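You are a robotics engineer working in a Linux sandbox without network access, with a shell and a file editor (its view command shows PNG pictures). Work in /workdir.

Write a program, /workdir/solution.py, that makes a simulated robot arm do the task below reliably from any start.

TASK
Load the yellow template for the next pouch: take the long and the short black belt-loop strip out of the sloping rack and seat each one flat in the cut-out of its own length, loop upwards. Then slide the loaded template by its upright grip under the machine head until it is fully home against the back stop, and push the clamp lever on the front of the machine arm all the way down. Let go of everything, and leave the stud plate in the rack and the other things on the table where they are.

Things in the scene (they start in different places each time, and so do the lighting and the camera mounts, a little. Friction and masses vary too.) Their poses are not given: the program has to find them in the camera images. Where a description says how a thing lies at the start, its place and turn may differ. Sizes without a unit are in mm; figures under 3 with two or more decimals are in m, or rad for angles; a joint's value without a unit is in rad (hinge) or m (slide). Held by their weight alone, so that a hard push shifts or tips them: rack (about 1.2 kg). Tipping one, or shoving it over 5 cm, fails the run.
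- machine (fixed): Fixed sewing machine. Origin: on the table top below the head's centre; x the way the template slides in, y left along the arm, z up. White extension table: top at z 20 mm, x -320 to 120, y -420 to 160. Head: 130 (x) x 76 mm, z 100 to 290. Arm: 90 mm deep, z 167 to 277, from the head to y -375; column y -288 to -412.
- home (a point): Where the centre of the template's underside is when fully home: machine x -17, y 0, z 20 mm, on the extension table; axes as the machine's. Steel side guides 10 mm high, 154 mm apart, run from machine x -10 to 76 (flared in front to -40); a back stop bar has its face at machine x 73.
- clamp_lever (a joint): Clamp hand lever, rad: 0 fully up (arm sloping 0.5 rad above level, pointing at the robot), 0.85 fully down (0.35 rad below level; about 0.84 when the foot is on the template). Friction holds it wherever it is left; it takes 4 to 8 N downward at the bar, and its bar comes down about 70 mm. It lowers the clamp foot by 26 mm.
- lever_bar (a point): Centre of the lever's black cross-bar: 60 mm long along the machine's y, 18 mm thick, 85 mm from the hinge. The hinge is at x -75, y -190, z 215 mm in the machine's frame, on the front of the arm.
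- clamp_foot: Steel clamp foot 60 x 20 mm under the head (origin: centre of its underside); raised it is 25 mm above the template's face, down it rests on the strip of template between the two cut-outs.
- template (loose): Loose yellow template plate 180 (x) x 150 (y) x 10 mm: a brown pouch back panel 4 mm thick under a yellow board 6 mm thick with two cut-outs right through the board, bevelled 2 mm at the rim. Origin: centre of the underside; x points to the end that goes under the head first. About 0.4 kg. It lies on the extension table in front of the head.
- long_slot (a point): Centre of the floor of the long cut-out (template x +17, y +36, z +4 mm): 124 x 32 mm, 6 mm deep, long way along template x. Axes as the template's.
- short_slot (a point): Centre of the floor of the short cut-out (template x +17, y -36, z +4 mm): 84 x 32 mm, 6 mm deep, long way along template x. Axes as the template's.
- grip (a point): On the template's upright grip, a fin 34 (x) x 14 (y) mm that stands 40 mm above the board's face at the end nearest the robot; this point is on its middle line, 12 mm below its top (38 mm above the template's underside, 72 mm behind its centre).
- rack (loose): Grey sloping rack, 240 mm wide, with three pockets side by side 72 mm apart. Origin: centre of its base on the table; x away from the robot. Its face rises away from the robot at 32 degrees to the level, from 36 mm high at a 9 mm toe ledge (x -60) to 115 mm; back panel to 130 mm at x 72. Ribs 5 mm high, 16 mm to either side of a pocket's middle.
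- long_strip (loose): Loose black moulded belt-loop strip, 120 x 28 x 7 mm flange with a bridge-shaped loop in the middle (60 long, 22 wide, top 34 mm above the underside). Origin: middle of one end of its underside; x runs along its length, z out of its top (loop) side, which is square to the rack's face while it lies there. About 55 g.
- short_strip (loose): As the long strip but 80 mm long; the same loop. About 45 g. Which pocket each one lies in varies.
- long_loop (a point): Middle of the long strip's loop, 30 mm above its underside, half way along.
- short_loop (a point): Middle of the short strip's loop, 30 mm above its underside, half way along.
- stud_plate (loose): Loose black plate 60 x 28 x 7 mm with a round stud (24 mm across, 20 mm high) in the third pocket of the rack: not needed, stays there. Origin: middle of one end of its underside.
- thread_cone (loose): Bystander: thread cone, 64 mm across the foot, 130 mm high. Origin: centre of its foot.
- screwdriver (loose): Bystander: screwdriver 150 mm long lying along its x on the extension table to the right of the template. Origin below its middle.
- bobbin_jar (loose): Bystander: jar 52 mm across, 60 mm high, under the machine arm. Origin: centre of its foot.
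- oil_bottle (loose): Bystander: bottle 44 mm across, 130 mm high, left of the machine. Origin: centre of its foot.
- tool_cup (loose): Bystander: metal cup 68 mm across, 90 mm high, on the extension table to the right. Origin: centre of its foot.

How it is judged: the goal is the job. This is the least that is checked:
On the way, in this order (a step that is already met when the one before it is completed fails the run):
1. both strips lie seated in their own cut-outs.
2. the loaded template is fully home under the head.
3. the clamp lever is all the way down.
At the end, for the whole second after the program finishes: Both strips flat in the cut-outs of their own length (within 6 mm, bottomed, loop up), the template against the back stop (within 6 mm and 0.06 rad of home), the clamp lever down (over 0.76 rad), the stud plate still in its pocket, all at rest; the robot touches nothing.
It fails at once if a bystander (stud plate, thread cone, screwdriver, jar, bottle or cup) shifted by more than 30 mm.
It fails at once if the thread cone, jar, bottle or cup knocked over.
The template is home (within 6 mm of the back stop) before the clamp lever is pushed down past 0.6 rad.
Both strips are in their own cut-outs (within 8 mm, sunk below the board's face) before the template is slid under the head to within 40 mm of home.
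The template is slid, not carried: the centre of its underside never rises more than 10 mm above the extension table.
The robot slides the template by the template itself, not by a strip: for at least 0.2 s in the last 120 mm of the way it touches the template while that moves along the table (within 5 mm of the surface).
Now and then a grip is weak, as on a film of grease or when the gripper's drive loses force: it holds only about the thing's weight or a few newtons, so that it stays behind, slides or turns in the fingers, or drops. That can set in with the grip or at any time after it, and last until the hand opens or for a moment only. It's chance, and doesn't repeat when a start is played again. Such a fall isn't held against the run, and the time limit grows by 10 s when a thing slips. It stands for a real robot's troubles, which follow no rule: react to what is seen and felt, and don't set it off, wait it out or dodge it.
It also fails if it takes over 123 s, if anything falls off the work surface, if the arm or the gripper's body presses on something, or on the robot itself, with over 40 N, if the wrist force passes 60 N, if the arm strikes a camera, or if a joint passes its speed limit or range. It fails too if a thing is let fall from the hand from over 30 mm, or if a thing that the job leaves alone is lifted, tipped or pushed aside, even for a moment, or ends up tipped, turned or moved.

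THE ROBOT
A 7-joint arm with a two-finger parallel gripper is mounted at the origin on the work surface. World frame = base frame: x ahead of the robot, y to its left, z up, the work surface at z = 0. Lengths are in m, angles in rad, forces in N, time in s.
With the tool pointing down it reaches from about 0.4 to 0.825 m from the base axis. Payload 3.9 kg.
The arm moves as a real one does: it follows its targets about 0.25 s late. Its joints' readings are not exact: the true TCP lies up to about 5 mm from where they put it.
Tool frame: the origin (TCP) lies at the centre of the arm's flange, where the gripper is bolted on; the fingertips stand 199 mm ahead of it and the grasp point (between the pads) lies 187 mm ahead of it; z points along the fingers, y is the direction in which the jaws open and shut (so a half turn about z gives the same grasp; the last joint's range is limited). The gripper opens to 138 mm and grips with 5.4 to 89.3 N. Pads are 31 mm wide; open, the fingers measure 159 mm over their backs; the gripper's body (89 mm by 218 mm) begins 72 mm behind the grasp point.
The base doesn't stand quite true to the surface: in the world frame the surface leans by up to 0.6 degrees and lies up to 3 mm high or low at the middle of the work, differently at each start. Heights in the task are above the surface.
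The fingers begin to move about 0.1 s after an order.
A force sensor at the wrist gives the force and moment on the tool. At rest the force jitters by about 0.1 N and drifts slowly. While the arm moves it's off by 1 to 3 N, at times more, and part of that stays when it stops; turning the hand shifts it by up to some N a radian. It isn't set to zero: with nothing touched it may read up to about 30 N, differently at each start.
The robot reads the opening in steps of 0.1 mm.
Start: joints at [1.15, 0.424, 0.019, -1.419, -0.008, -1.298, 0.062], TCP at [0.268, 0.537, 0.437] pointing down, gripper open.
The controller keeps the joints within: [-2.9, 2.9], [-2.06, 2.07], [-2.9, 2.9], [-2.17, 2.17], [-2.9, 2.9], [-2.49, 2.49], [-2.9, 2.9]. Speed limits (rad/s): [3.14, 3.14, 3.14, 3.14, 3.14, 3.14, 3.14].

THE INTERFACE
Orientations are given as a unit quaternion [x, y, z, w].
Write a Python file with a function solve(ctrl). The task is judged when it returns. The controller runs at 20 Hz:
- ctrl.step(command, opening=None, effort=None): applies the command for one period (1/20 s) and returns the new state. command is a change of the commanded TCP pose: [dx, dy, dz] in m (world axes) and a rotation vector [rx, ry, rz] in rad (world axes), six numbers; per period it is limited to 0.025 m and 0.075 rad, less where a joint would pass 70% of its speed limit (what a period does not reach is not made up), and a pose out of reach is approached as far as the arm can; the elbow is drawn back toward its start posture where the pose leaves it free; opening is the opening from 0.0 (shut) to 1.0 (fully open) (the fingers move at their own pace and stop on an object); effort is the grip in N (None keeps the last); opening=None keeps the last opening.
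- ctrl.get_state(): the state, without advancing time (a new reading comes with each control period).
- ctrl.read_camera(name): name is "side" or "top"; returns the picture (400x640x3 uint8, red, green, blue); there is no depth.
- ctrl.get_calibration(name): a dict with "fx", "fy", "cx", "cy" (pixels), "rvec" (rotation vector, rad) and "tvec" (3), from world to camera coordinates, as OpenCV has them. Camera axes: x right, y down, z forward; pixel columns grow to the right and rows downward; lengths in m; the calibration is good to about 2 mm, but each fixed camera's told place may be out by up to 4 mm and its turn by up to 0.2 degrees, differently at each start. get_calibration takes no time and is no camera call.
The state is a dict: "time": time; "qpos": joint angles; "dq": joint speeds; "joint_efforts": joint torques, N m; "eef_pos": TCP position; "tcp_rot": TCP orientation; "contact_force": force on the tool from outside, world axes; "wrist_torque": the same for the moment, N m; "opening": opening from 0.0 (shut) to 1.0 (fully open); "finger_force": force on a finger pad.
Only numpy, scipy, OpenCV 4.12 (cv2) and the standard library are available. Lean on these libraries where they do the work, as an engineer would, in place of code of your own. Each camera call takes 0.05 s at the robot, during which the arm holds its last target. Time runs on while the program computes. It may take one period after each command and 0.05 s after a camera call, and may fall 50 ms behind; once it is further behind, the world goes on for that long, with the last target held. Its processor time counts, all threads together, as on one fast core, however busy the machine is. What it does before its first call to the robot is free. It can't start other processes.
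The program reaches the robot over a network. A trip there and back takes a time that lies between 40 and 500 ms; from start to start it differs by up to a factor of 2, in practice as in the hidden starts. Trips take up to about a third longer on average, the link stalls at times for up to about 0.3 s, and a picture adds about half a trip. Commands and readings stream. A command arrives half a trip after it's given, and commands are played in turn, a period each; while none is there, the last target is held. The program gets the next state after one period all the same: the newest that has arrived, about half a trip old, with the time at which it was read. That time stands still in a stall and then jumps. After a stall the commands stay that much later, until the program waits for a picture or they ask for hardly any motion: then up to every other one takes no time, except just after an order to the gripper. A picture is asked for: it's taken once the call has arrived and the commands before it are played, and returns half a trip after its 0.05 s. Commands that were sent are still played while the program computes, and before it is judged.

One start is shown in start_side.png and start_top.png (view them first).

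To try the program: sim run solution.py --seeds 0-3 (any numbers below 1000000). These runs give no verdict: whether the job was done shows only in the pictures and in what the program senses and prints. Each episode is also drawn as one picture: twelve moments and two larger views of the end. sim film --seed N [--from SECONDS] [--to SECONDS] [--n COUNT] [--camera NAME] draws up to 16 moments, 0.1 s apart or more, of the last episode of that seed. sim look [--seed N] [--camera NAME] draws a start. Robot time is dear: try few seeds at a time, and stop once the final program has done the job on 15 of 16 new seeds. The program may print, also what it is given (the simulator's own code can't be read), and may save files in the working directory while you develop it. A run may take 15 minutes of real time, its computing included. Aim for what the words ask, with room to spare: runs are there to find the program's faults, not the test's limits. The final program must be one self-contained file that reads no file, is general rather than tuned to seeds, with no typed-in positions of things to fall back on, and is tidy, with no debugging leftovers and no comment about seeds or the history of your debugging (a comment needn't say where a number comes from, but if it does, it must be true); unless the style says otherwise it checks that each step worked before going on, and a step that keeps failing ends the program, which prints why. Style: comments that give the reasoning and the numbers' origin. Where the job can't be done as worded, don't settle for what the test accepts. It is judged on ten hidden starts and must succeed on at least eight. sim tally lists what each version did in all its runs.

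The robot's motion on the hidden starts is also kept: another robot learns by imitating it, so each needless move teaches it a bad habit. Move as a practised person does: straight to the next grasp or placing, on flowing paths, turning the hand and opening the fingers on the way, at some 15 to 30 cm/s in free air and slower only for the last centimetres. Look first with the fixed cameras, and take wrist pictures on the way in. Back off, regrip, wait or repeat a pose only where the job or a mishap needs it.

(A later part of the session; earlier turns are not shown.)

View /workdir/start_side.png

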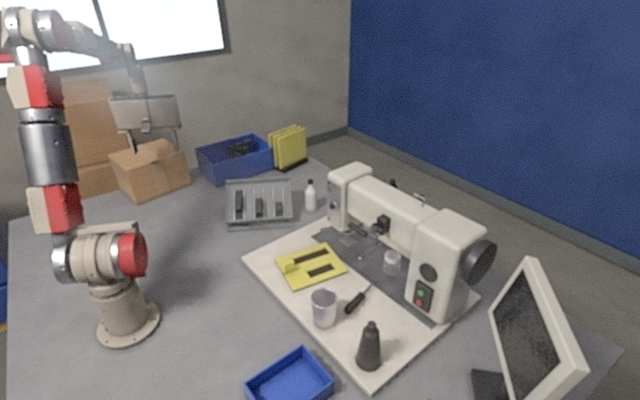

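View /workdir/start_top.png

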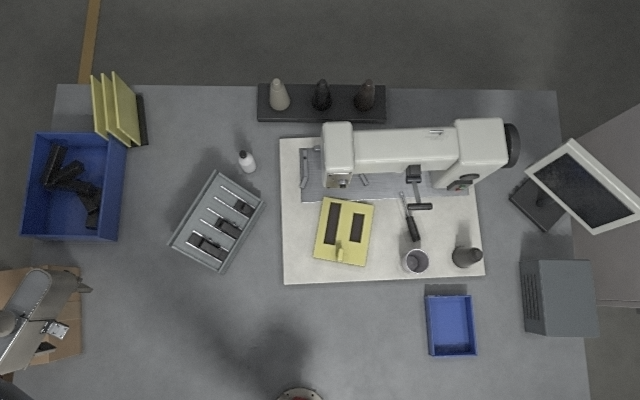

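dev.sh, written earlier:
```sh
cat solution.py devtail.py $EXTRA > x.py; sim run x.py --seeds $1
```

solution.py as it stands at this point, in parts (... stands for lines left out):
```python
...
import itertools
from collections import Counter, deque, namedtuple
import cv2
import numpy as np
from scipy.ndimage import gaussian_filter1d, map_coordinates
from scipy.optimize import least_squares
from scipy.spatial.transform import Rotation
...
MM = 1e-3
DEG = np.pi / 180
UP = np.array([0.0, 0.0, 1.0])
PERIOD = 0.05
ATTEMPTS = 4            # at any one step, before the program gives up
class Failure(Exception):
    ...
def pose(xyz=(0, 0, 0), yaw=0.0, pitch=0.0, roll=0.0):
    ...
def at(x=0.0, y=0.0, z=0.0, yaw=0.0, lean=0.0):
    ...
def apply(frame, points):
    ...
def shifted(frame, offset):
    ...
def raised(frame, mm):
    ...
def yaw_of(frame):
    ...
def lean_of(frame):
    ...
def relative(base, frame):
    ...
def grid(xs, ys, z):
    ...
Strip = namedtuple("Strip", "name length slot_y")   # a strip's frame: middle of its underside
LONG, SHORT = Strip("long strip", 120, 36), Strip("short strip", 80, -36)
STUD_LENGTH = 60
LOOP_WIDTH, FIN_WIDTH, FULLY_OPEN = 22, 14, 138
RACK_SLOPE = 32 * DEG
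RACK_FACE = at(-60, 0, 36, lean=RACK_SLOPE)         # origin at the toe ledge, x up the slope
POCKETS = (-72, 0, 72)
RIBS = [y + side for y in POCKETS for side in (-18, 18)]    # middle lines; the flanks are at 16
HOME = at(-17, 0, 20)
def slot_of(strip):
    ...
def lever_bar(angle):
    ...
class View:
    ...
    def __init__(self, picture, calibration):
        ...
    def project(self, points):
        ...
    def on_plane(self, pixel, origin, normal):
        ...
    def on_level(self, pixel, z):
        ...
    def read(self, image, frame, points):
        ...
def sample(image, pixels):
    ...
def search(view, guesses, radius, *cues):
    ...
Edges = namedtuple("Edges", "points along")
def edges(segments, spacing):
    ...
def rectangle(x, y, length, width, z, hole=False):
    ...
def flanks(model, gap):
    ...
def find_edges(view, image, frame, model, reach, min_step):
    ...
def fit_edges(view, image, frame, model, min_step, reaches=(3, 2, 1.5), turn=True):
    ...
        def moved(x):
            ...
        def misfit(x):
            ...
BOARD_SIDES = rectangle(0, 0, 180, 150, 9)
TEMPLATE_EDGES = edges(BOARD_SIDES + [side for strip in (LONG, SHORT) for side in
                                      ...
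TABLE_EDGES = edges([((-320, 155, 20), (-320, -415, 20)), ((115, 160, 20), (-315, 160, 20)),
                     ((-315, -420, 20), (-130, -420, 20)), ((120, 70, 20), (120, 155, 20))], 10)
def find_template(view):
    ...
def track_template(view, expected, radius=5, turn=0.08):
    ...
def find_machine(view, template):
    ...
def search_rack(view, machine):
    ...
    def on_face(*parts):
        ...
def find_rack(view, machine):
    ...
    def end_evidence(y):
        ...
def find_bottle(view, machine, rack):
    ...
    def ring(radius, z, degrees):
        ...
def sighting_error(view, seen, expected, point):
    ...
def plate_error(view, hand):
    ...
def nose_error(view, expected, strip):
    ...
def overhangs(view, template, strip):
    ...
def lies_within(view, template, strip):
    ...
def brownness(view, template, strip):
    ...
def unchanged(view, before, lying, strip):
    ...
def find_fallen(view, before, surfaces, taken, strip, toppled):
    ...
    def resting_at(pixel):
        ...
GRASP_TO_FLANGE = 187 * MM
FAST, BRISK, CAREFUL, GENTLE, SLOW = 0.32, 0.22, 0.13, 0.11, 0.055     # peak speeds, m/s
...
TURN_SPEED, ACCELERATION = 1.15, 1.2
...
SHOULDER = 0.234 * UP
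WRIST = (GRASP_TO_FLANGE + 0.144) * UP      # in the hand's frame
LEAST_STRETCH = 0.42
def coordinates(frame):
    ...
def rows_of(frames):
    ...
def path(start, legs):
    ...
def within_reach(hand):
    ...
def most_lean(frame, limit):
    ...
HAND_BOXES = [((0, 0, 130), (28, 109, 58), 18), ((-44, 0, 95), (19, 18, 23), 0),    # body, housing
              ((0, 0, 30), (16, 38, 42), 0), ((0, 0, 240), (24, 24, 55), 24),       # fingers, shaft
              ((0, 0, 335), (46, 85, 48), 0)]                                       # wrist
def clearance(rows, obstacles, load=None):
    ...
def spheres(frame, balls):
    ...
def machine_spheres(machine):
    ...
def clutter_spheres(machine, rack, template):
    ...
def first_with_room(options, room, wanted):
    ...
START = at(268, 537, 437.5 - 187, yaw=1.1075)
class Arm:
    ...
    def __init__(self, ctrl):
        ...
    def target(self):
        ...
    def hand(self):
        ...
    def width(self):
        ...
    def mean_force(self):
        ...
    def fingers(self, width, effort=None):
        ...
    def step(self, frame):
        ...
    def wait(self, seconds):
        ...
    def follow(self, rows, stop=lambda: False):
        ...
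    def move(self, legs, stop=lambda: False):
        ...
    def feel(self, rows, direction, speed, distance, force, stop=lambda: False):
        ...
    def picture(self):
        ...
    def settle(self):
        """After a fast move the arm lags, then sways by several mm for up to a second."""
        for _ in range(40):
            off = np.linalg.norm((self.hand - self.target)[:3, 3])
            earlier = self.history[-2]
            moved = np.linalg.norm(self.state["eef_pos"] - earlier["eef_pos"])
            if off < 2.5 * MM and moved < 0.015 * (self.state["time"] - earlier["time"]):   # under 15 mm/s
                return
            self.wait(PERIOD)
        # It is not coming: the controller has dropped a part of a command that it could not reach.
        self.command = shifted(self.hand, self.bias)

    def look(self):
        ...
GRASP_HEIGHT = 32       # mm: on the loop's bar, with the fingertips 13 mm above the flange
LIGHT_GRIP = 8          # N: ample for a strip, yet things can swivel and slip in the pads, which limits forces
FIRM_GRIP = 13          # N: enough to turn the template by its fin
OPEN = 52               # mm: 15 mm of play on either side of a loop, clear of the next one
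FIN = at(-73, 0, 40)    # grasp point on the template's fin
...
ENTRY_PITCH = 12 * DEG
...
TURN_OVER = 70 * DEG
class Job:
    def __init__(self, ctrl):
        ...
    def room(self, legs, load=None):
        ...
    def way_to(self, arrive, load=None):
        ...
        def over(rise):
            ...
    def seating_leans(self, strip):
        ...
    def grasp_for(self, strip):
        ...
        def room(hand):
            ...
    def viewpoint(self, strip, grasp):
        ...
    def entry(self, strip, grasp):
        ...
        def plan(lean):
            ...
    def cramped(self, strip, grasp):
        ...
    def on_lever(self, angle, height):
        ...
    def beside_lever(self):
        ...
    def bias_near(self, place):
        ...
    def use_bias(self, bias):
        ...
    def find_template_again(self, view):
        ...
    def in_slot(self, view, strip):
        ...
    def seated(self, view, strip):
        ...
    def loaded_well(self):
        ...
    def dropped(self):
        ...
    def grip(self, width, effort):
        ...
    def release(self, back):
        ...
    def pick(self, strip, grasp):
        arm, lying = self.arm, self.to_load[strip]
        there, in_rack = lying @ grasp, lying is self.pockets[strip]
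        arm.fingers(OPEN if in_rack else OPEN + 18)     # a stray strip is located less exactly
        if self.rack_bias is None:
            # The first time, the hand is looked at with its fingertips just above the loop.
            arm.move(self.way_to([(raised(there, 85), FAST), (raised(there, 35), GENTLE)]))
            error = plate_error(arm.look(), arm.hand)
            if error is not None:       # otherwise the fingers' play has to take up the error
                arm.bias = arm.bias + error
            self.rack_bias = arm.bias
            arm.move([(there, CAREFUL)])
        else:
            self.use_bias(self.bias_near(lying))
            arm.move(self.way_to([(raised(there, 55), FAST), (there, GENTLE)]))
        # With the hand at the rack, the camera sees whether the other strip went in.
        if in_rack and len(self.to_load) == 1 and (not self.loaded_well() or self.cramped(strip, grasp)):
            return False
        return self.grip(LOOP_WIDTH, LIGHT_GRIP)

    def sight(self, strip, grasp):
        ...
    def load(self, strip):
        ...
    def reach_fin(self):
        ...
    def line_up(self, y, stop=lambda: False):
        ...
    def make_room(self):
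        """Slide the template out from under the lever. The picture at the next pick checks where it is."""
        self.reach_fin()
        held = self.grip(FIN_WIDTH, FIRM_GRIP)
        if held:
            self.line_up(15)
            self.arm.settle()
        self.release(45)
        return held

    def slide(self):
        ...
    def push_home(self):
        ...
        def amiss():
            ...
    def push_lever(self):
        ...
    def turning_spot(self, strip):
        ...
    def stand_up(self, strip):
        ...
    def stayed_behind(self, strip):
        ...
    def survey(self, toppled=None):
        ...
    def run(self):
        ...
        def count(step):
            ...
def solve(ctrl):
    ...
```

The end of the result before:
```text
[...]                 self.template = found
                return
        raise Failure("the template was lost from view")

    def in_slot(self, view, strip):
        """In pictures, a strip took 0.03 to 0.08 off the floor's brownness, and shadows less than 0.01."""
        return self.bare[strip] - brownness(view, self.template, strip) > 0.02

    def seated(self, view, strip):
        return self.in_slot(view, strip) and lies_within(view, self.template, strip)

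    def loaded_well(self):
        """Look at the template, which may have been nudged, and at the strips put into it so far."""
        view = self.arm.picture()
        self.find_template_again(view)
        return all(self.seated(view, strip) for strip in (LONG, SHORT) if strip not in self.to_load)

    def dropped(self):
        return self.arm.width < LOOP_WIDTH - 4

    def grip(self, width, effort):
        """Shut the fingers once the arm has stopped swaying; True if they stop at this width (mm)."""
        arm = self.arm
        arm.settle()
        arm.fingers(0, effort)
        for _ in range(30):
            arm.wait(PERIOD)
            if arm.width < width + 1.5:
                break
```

```bash
cd /workdir && sh dev.sh 58,38 2>&1 | grep -v WARN | tee f2.txt
```

```text
seed 58: ran (49.26 s, 0.39 s of it while the program computed)
  peaks (forces smoothed over 0.04 s; joint_speed as a share of its limit): {'wrist_N': 25.95, 'joint_speed': 0.48}
  printed:
    6.9 pick True w 22.0 
    15.6 load True w 22.0 
    23.9 loaded_well True w 52.0 
    26.5 pick True w 22.0 
    35.3 load True w 22.0 
    37.2 loaded_well True w 52.0 
    41.3 push_home True w 14.1 
    43.9 slide True w 0.4 
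    47.2 push_lever True w 0.4 
    id 89802 t 47.2
seed 38: ran (40.66 s, 0.36 s of it while the program computed)
  peaks (forces smoothed over 0.04 s; joint_speed as a share of its limit): {'wrist_N': 24.94, 'joint_speed': 0.35}
  printed:
    6.4 pick True w 22.0 
    13.3 load True w 22.0 
    20.5 loaded_well True w 52.0 
    21.4 pick True w 22.0 
    28.0 load True w 22.0 
    29.6 loaded_well True w 52.0 
    33.8 push_home True w 14.1 
    36.2 slide True w 0.4 
    38.7 push_lever True w 0.4 
    id 97899 t 38.7
seed 38 drawn, picture: /workdir/pics/film_49_38.png
seed 58 drawn, picture: /workdir/pics/film_49_58.png
2 run
```

View /workdir/pics/film_49_58.png

```bash
cd /workdir && cat sl.py; python3 sl.py 89802 14 48 0.5 2>&1 | grep -v WARN
```

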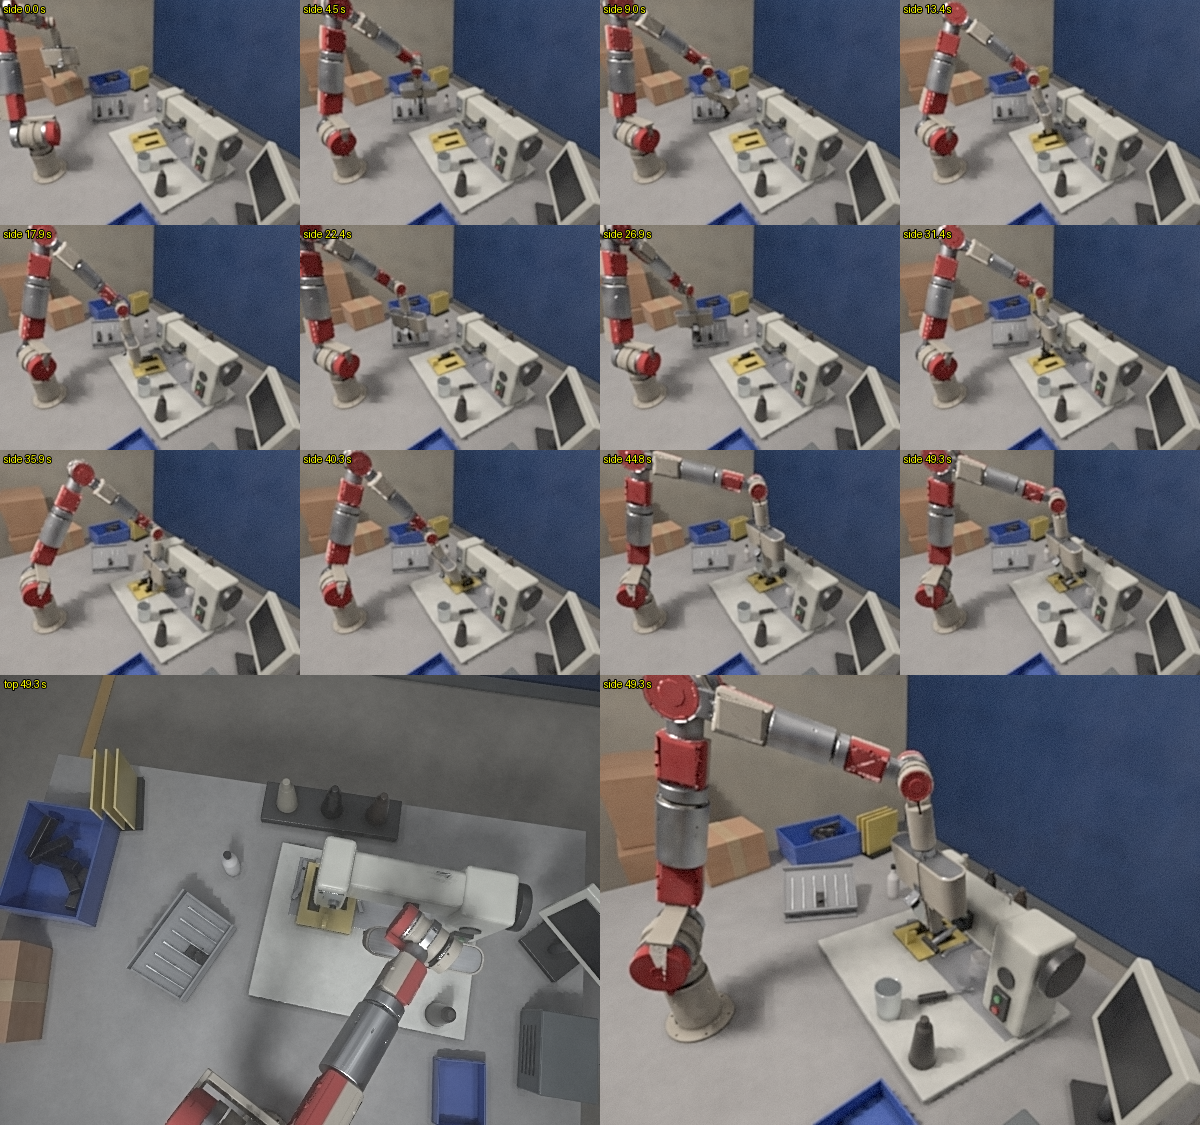

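```text
from solution import *
import pickle,sys
np.set_printoptions(precision=1,suppress=True,linewidth=200)
d=pickle.load(open('data/r_%s.pkl'%sys.argv[1],'rb')); L=d['log']; M=d['M']; Mi=np.linalg.inv(M); F0=None
print([round(p[2]['time'],1) for p in d['pics']])
for i,(c,st,b) in enumerate(L):
    if float(sys.argv[2])<st['time']<float(sys.argv[3]) and i%int(sys.argv[4])==0:
        R=Rotation.from_quat(st['tcp_rot']); h=st['eef_pos']+R.apply([0,0,.187])-b
        e=Rotation.from_matrix(M[:3,:3].T@R.as_matrix()@np.diag([1,-1,-1])).as_euler('ZYX',degrees=True)
        if F0 is None: F0=st['contact_force']
        print('%.2f'%st['time'],apply(Mi,c[:3]-b)*1e3,apply(Mi,h)*1e3,e,'F',M[:3,:3].T@(st['contact_force']-F0),'w %.1f ff %.1f'%(st['opening']*138,st['finger_force']))
[0.4, 5.0, 10.8, 23.9, 30.3, 37.2, 43.9, 47.6]
Traceback (most recent call last):
  File "/workdir/sl.py", line 7, in <module>
    if float(sys.argv[2])<st['time']<float(sys.argv[3]) and i%int(sys.argv[4])==0:
                                                              ~~~^^^^^^^^^^^^^
ValueError: invalid literal for int() with base 10: '0.5'
```

```bash
cd /workdir && python3 sl.py 89802 14 48 8 2>&1 | grep -v WARN; awk 'length>120' solution.py; grep -n 'print(' solution.py; python3 -m pyflakes solution.py 2>&1 | head
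```

```text
[0.4, 5.0, 10.8, 23.9, 30.3, 37.2, 43.9, 47.6]
14.08 [-137.1   12.8   56. ] [-137.2   12.6   61.5] [-11.5 -12.   -0. ] F [0. 0. 0.] w 22.0 ff 8.0
14.50 [-137.1   12.8   52. ] [-137.2   12.7   57.4] [-11.5 -12.   -0. ] F [-0.2 -0.1 -0. ] w 22.0 ff 8.0
14.90 [-137.1   12.8   48. ] [-137.2   12.5   53.6] [-11.5 -12.   -0. ] F [-0.2 -0.3  0.8] w 22.0 ff 8.0
15.29 [-137.1   12.8   44. ] [-137.1   12.7   50.2] [-11.5 -12.1   0. ] F [-0.2 -0.5  1.5] w 22.0 ff 8.0
15.68 [-137.1   12.8   40.5] [-136.3   12.6   48.5] [-11.5 -12.2   0.1] F [-5.   1.1 17.2] w 22.0 ff 8.0
16.10 [-174.8    7.4   77.7] [-135.    12.4   45.6] [-11.5 -12.5   0.1] F [ 1.5 -0.2  4.7] w 23.0 ff 0.0
16.48 [-230.6   -4.7   83.5] [-150.2   12.1   59. ] [-11.4 -11.5  -0. ] F [ 1.1 -0.   0.8] w 51.9 ff 0.0
16.90 [-227.9   -5.5   60. ] [-214.1   -0.7   87.4] [-11.5  -8.9   0. ] F [-2.  -1.3  0.9] w 52.0 ff 0.0
17.30 [-227.9   -5.5   60. ] [-227.8   -7.3   65.5] [-11.7  -8.2  -0. ] F [-0.2  0.3  0.4] w 52.0 ff 0.0
17.68 [-227.9   -5.5   60. ] [-227.8   -4.9   60.1] [-11.4  -8.   -0. ] F [-0.4  0.1  0.6] w 52.0 ff 0.0
18.07 [-227.9   -5.5   60. ] [-227.9   -5.5   59.8] [-11.4  -8.   -0. ] F [ 0.3 -0.5  0.4] w 37.1 ff 0.0
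18.38 [-224.8    7.4   60. ] [-228.    -6.1   59.8] [-11.6  -8.    0. ] F [ 0.3 -0.   0.8] w 14.0 ff 13.0
18.90 [-223.   15.   60.] [-228.    -6.1   59.7] [-11.5  -8.    0. ] F [-0.9 -0.7  3.7] w 14.0 ff 13.0
19.29 [-223.   15.   60.] [-222.8    0.3   59.7] [-3.7 -8.2 -0.3] F [-0.3 -3.5 12.2] w 14.1 ff 13.1
19.68 [-223.   15.   60.] [-221.3    4.9   59.7] [-1.2 -8.2 -0.3] F [-0.5 -3.  12.4] w 14.1 ff 13.1
20.10 [-223.   15.   60.] [-221.2    5.1   59.7] [-1.1 -8.2 -0.3] F [-0.5 -2.9 12.4] w 14.1 ff 13.1
20.50 [-223.   15.   60.] [-221.2    5.1   59.7] [-1.1 -8.2 -0.3] F [-0.5 -2.9 12.4] w 14.1 ff 13.1
20.90 [-220.3    5.5   68.3] [-219.     5.2   59.7] [-1.1 -8.2 -0.3] F [-0.6 -2.9 12.4] w 14.1 ff 13.1
21.30 [-233.7   35.9  107.5] [-221.3   17.4   58. ] [ 0.6 -7.8  0. ] F [ 0.8  4.5 -0.3] w 45.7 ff 0.0
21.69 [-260.3  132.1  117.7] [-230.9   27.2   97.3] [ 2.6 -8.1  0.1] F [-1.1 -0.6  0.7] w 52.0 ff 0.0
22.08 [-292.9  250.3  130.3] [-245.4   93.5  114.4] [16.4 -9.2  0. ] F [-0.5 -2.5 -0.7] w 52.0 ff 0.0
22.50 [-313.1  323.4  135.1] [-280.3  213.3  126.2] [ 41.5 -10.4   0.1] F [ 2.2 -0.1  0.9] w 52.0 ff 0.0
22.90 [-316.2  334.7   99.6] [-311.8  306.4  135.9] [ 62.  -11.4   0. ] F [ 1.1 -1.   1.8] w 52.0 ff 0.0
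23.93 [-316.2  334.7   84.3] [-319.1  343.3   85.1] [ 69.2 -11.9   0.2] F [ 2.1 -0.9  0.6] w 52.0 ff 0.0
24.33 [-316.2  334.7   84.3] [-319.2  343.    84.4] [ 69.2 -11.8   0.2] F [ 1.8 -0.6  0.8] w 52.0 ff 0.0
24.73 [-316.2  334.7   84.3] [-319.4  342.7   84.2] [ 69.2 -11.8   0.3] F [ 1.9 -0.6  0.8] w 52.0 ff 0.0
25.13 [-316.2  334.7   84.3] [-319.7  342.4   83.8] [ 69.2 -11.8   0.3] F [ 1.5 -0.3  0.8] w 52.0 ff 0.0
25.52 [-316.2  334.7   84.3] [-320.   342.1   83.6] [ 69.2 -11.8   0.3] F [ 1.7 -0.6  0.6] w 52.0 ff 0.0
25.93 [-319.9  342.3   83.8] [-319.6  342.6   84.1] [ 69.2 -11.8   0.3] F [ 1.8 -1.2  0.3] w 52.0 ff 0.0
26.31 [-319.9  342.3   83.8] [-319.3  342.9   84.3] [ 69.2 -11.8   0.3] F [ 1.8 -1.   0.3] w 52.0 ff 0.0
26.73 [-321.4  342.1   85.6] [-321.4  342.7   84.3] [ 68.9 -11.8   0.3] F [ 2.  -1.   0.6] w 22.0 ff 8.0
27.12 [-315.2  340.5  116.2] [-321.3  342.7   84.5] [ 69.1 -11.8   0.3] F [ 2.3 -1.1 -0.2] w 22.0 ff 8.0
27.38 [-295.2  310.1  133.5] [-320.3  342.4   87.7] [ 68.7 -11.6   0.4] F [ 1.5 -0.7 -0.4] w 22.0 ff 8.0
27.93 [-243.4  231.2  131.4] [-311.4  336.6  131.1] [ 66.5 -12.3  -0. ] F [1.5 0.  0.6] w 22.0 ff 8.0
28.31 [-185.9  143.8  129.1] [-286.1  305.4  136.1] [ 57.3 -13.6  -0.2] F [-0.3 -0.1 -0.2] w 22.0 ff 8.0
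28.73 [-155.1   96.8  127.8] [-230.4  220.   136.3] [ 33.4 -16.5  -0.1] F [ 1.1 -0.2 -0.4] w 22.0 ff 8.0
29.12 [-152.    92.1  127.7] [-183.5  137.9  130.5] [ 10.9 -18.5   0.1] F [ 0.9 -2.5 -0. ] w 22.0 ff 8.0
29.52 [-152.    92.1  127.7] [-155.8   93.   129.4] [ -0.9 -19.9   0. ] F [ 0.4 -0.7 -0.1] w 22.0 ff 8.0
30.54 [-157.    83.5  126.3] [-158.2   92.5  128.3] [ -1.9 -20.1  -0. ] F [ 0.3  0.1 -0.3] w 22.0 ff 8.0
30.94 [-140.9   10.8  114. ] [-156.3   87.3  128.9] [ -2.  -19.7  -0.2] F [-0.6  0.4  0.5] w 22.0 ff 8.0
31.34 [-137.9  -30.2   86.9] [-144.4   40.1  119.5] [-2.1 -7.9 -0.5] F [-1.2 -0.5  1. ] w 22.0 ff 8.0
31.73 [-137.9  -31.4   74. ] [-133.9  -23.4  100. ] [-2.8  2.2 -0.4] F [-0.7 -2.6 -1.2] w 22.0 ff 8.0
32.13 [-137.9  -31.4   70. ] [-132.9  -31.1   80.3] [-1.9  3.4 -0.1] F [ 0.4 -0.6  0.3] w 22.0 ff 8.0
32.54 [-137.9  -31.4   66. ] [-136.2  -26.5   71.5] [-1.5  4.   0. ] F [0.4 0.4 0.6] w 22.0 ff 8.0
32.94 [-137.9  -31.4   62. ] [-137.7  -31.    66. ] [-1.9  4.2 -0.1] F [ 0.5 -0.   0.4] w 22.0 ff 8.0
33.33 [-137.9  -31.4   58. ] [-137.3  -31.2   64. ] [-1.9  4.  -0. ] F [ 0.2 -0.4  0.6] w 22.0 ff 8.0
33.74 [-137.9  -31.4   54. ] [-137.1  -31.1   60.4] [-1.9  3.9 -0. ] F [ 0.3 -0.4  0.6] w 22.0 ff 8.0
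34.13 [-137.9  -31.4   50. ] [-136.   -31.4   57.5] [-1.9  3.7 -0.1] F [ 1.4 -0.6  5. ] w 22.0 ff 8.0
34.52 [-137.9  -31.4   46. ] [-136.5  -31.3   54.2] [-1.7  3.7 -0. ] F [ 1.7 -0.5  4.4] w 22.0 ff 8.0
34.92 [-137.9  -31.4   42. ] [-136.9  -31.3   49.7] [-1.8  3.8 -0. ] F [ 1.4 -1.1  4.4] w 22.0 ff 8.0
35.33 [-137.9  -31.4   38. ] [-136.4  -31.5   46. ] [-1.9  3.8 -0.1] F [ 0.7 -0.1 14.2] w 22.0 ff 8.0
35.74 [-143.3  -12.4   68.1] [-132.9  -31.3   43.5] [-1.9  3.9 -0.1] F [ 0.6 -0.2 18.3] w 22.0 ff 8.0
36.14 [-216.5    7.3   90.8] [-142.6  -32.    46. ] [-2.7  5.1  0.1] F [-2.  -0.7  0. ] w 51.9 ff 0.0
36.54 [-220.7    7.4   60.1] [-182.3   10.2   80.5] [-1.5 -2.5 -0. ] F [1.2 0.1 1.8] w 52.0 ff 0.0
37.57 [-220.7    7.4   60. ] [-220.     8.1   60.7] [-1.9 -9.1 -0. ] F [ 0.3 -0.2  0.5] w 52.0 ff 0.0
37.98 [-220.7    7.4   60. ] [-220.     7.7   60.5] [-1.9 -9.1 -0. ] F [-0.1 -0.2  0.7] w 39.0 ff 0.0
38.37 [-223.    0.   60.] [-220.     7.4   60.6] [-2.  -9.1 -0. ] F [-0.2 -0.5  1. ] w 14.0 ff 13.0
38.77 [-210.1    0.    60. ] [-220.     7.4   60.5] [-1.9 -9.1 -0. ] F [-0.4  1.9  1.1] w 14.0 ff 13.0
39.16 [-159.9    0.    60. ] [-219.9    0.6   60.3] [ 0.2 -9.3 -0.1] F [-4.   4.2 18.2] w 14.1 ff 8.0
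39.58 [-108.1    0.    60. ] [-194.2   -2.3   58.6] [  0.1 -12.6  -0.2] F [-3.9  0.1 11. ] w 14.1 ff 8.0
39.97 [-91.6   0.   60. ] [-140.5   -2.2   57.7] [  0.2 -18.7  -0.2] F [-3.4 -0.7  9.2] w 14.1 ff 8.0
40.38 [-86.  -0.  60.] [-105.4   -2.1   57.4] [  0.2 -22.7  -0.3] F [-3.8 -0.5  7.3] w 14.1 ff 8.0
40.77 [-80.4   0.   60. ] [-96.2  -2.   57.4] [  0.2 -23.4  -0.3] F [-3.4  0.6  6.2] w 14.1 ff 8.0
41.17 [-74.8   0.   60. ] [-88.   -1.6  57.4] [ -0.1 -23.6  -0.1] F [-0.5 -0.6 -2.9] w 14.1 ff 8.0
41.58 [-79.7   0.   60. ] [-85.4  -1.9  56.7] [ -0.1 -23.1  -0. ] F [-14.    0.3   9. ] w 14.1 ff 8.0
41.98 [-108.2   -3.3  128.1] [-82.8  -1.9  56.1] [ -0.2 -23.1   0. ] F [-13.4   0.2   7.3] w 14.1 ff 8.0
42.38 [-148.9  -18.   238. ] [-86.8   0.9  83.8] [  0.1 -23.7   0. ] F [ 1.3 -0.6 -0. ] w 51.9 ff 0.0
42.77 [-162.9 -102.1  295.5] [-127.6   -5.7  176.7] [  0.4 -18.    0.2] F [-0.5 -0.7  1. ] w 52.0 ff 0.0
43.17 [-155.1 -188.4  296.7] [-158.1  -46.   271.7] [  0.6 -11.4  -0.1] F [0.3 0.6 0. ] w 1.7 ff 0.0
44.20 [-155.  -190.   291.6] [-153.3 -187.   297.2] [  0.3 -10.1   0. ] F [-0.2 -0.7  1. ] w 0.4 ff 0.0
44.61 [-155.  -190.   249.5] [-153.8 -189.4  297. ] [  0.  -10.1   0.1] F [-0.7  0.4  0.4] w 0.4 ff 0.0
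45.02 [-155.  -190.   213.7] [-152.9 -189.2  268.4] [  0.1 -10.2  -0.1] F [ 0.3 -0.2  0.8] w 0.4 ff 0.0
45.42 [-155.  -190.   208.9] [-157.6 -191.8  225.5] [-0.2 -9.7 -0. ] F [-4.4  1.7  3.9] w 0.4 ff 2.0
45.82 [-155.  -190.   205.7] [-155.3 -192.2  211.4] [ -0.2 -10.1  -0.1] F [-3.9  0.1  2.9] w 0.4 ff 1.4
46.21 [-155.  -190.   202.5] [-154.6 -192.   208.1] [  0.1 -10.1  -0.3] F [-2.9 -1.9  2.9] w 0.4 ff 1.4
46.62 [-155.  -190.   199.3] [-154.3 -192.1  206.1] [ -0.2 -10.2  -0.2] F [-3.4 -0.9  9.8] w 0.4 ff 4.8
47.02 [-155.  -190.   232.4] [-154.2 -192.2  205.3] [ -0.3 -10.4  -0.1] F [-6.3  1.7 21. ] w 0.4 ff 10.6
1174:        print(f"Stopped: {failure}.")
```

```bash
cd /workdir && python3 - <<'E'
s=open('solution.py').read()
a="""            self.line_up(15)
            self.arm.settle()
"""
b="""            self.line_up(15)    # friction may leave the template 10 mm short of that, which is still enough
            self.arm.wait(0.5)  # the arm's lag
"""
assert a in s; s=s.replace(a,b)
a='"""After a fast move the arm lags, then sways by several mm for up to a second."""'
b='"""Wait in free air: after a fast move the arm lags, then sways by several mm for up to a second."""'
assert a in s; s=s.replace(a,b)
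a="""        # With the hand at the rack, the camera sees whether the other strip went in.
"""
b="""        # With the hand at the rack, the camera sees whether the other strip went in and where the template is.
"""
assert a in s; s=s.replace(a,b)
open('solution.py','w').write(s)
E
awk 'length>120' solution.py; sh dev.sh 29,64 2>&1 | grep -v WARN | tee f2.txt
```

```text
seed 29: ran (39.0 s, 0.42 s of it while the program computed)
  peaks (forces smoothed over 0.04 s; joint_speed as a share of its limit): {'wrist_N': 25.66, 'joint_speed': 0.41}
  printed:
    5.6 pick True w 22.0 
    12.5 load True w 22.0 
    19.5 loaded_well True w 52.0 
    20.1 pick True w 22.4 
    27.0 load True w 22.0 
    28.6 loaded_well True w 52.0 
    32.5 push_home True w 14.1 
    34.9 slide True w 0.4 
    37.2 push_lever True w 0.4 
    id 93062 t 37.2
seed 64: ran (42.4 s, 0.41 s of it while the program computed)
  peaks (forces smoothed over 0.04 s; joint_speed as a share of its limit): {'wrist_N': 23.59, 'joint_speed': 0.52}
  printed:
    6.1 pick True w 22.0 
    13.8 load True w 22.0 
    20.9 loaded_well True w 52.0 
    21.5 pick True w 22.1 
    29.4 load True w 22.0 
    31.0 loaded_well True w 52.0 
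    35.0 push_home True w 14.0 
    37.5 slide True w 0.4 
    40.5 push_lever True w 0.4 
    id 97345 t 40.5
seed 29 drawn, picture: /workdir/pics/film_51_29.png
seed 64 drawn, picture: /workdir/pics/film_51_64.png
2 run
```

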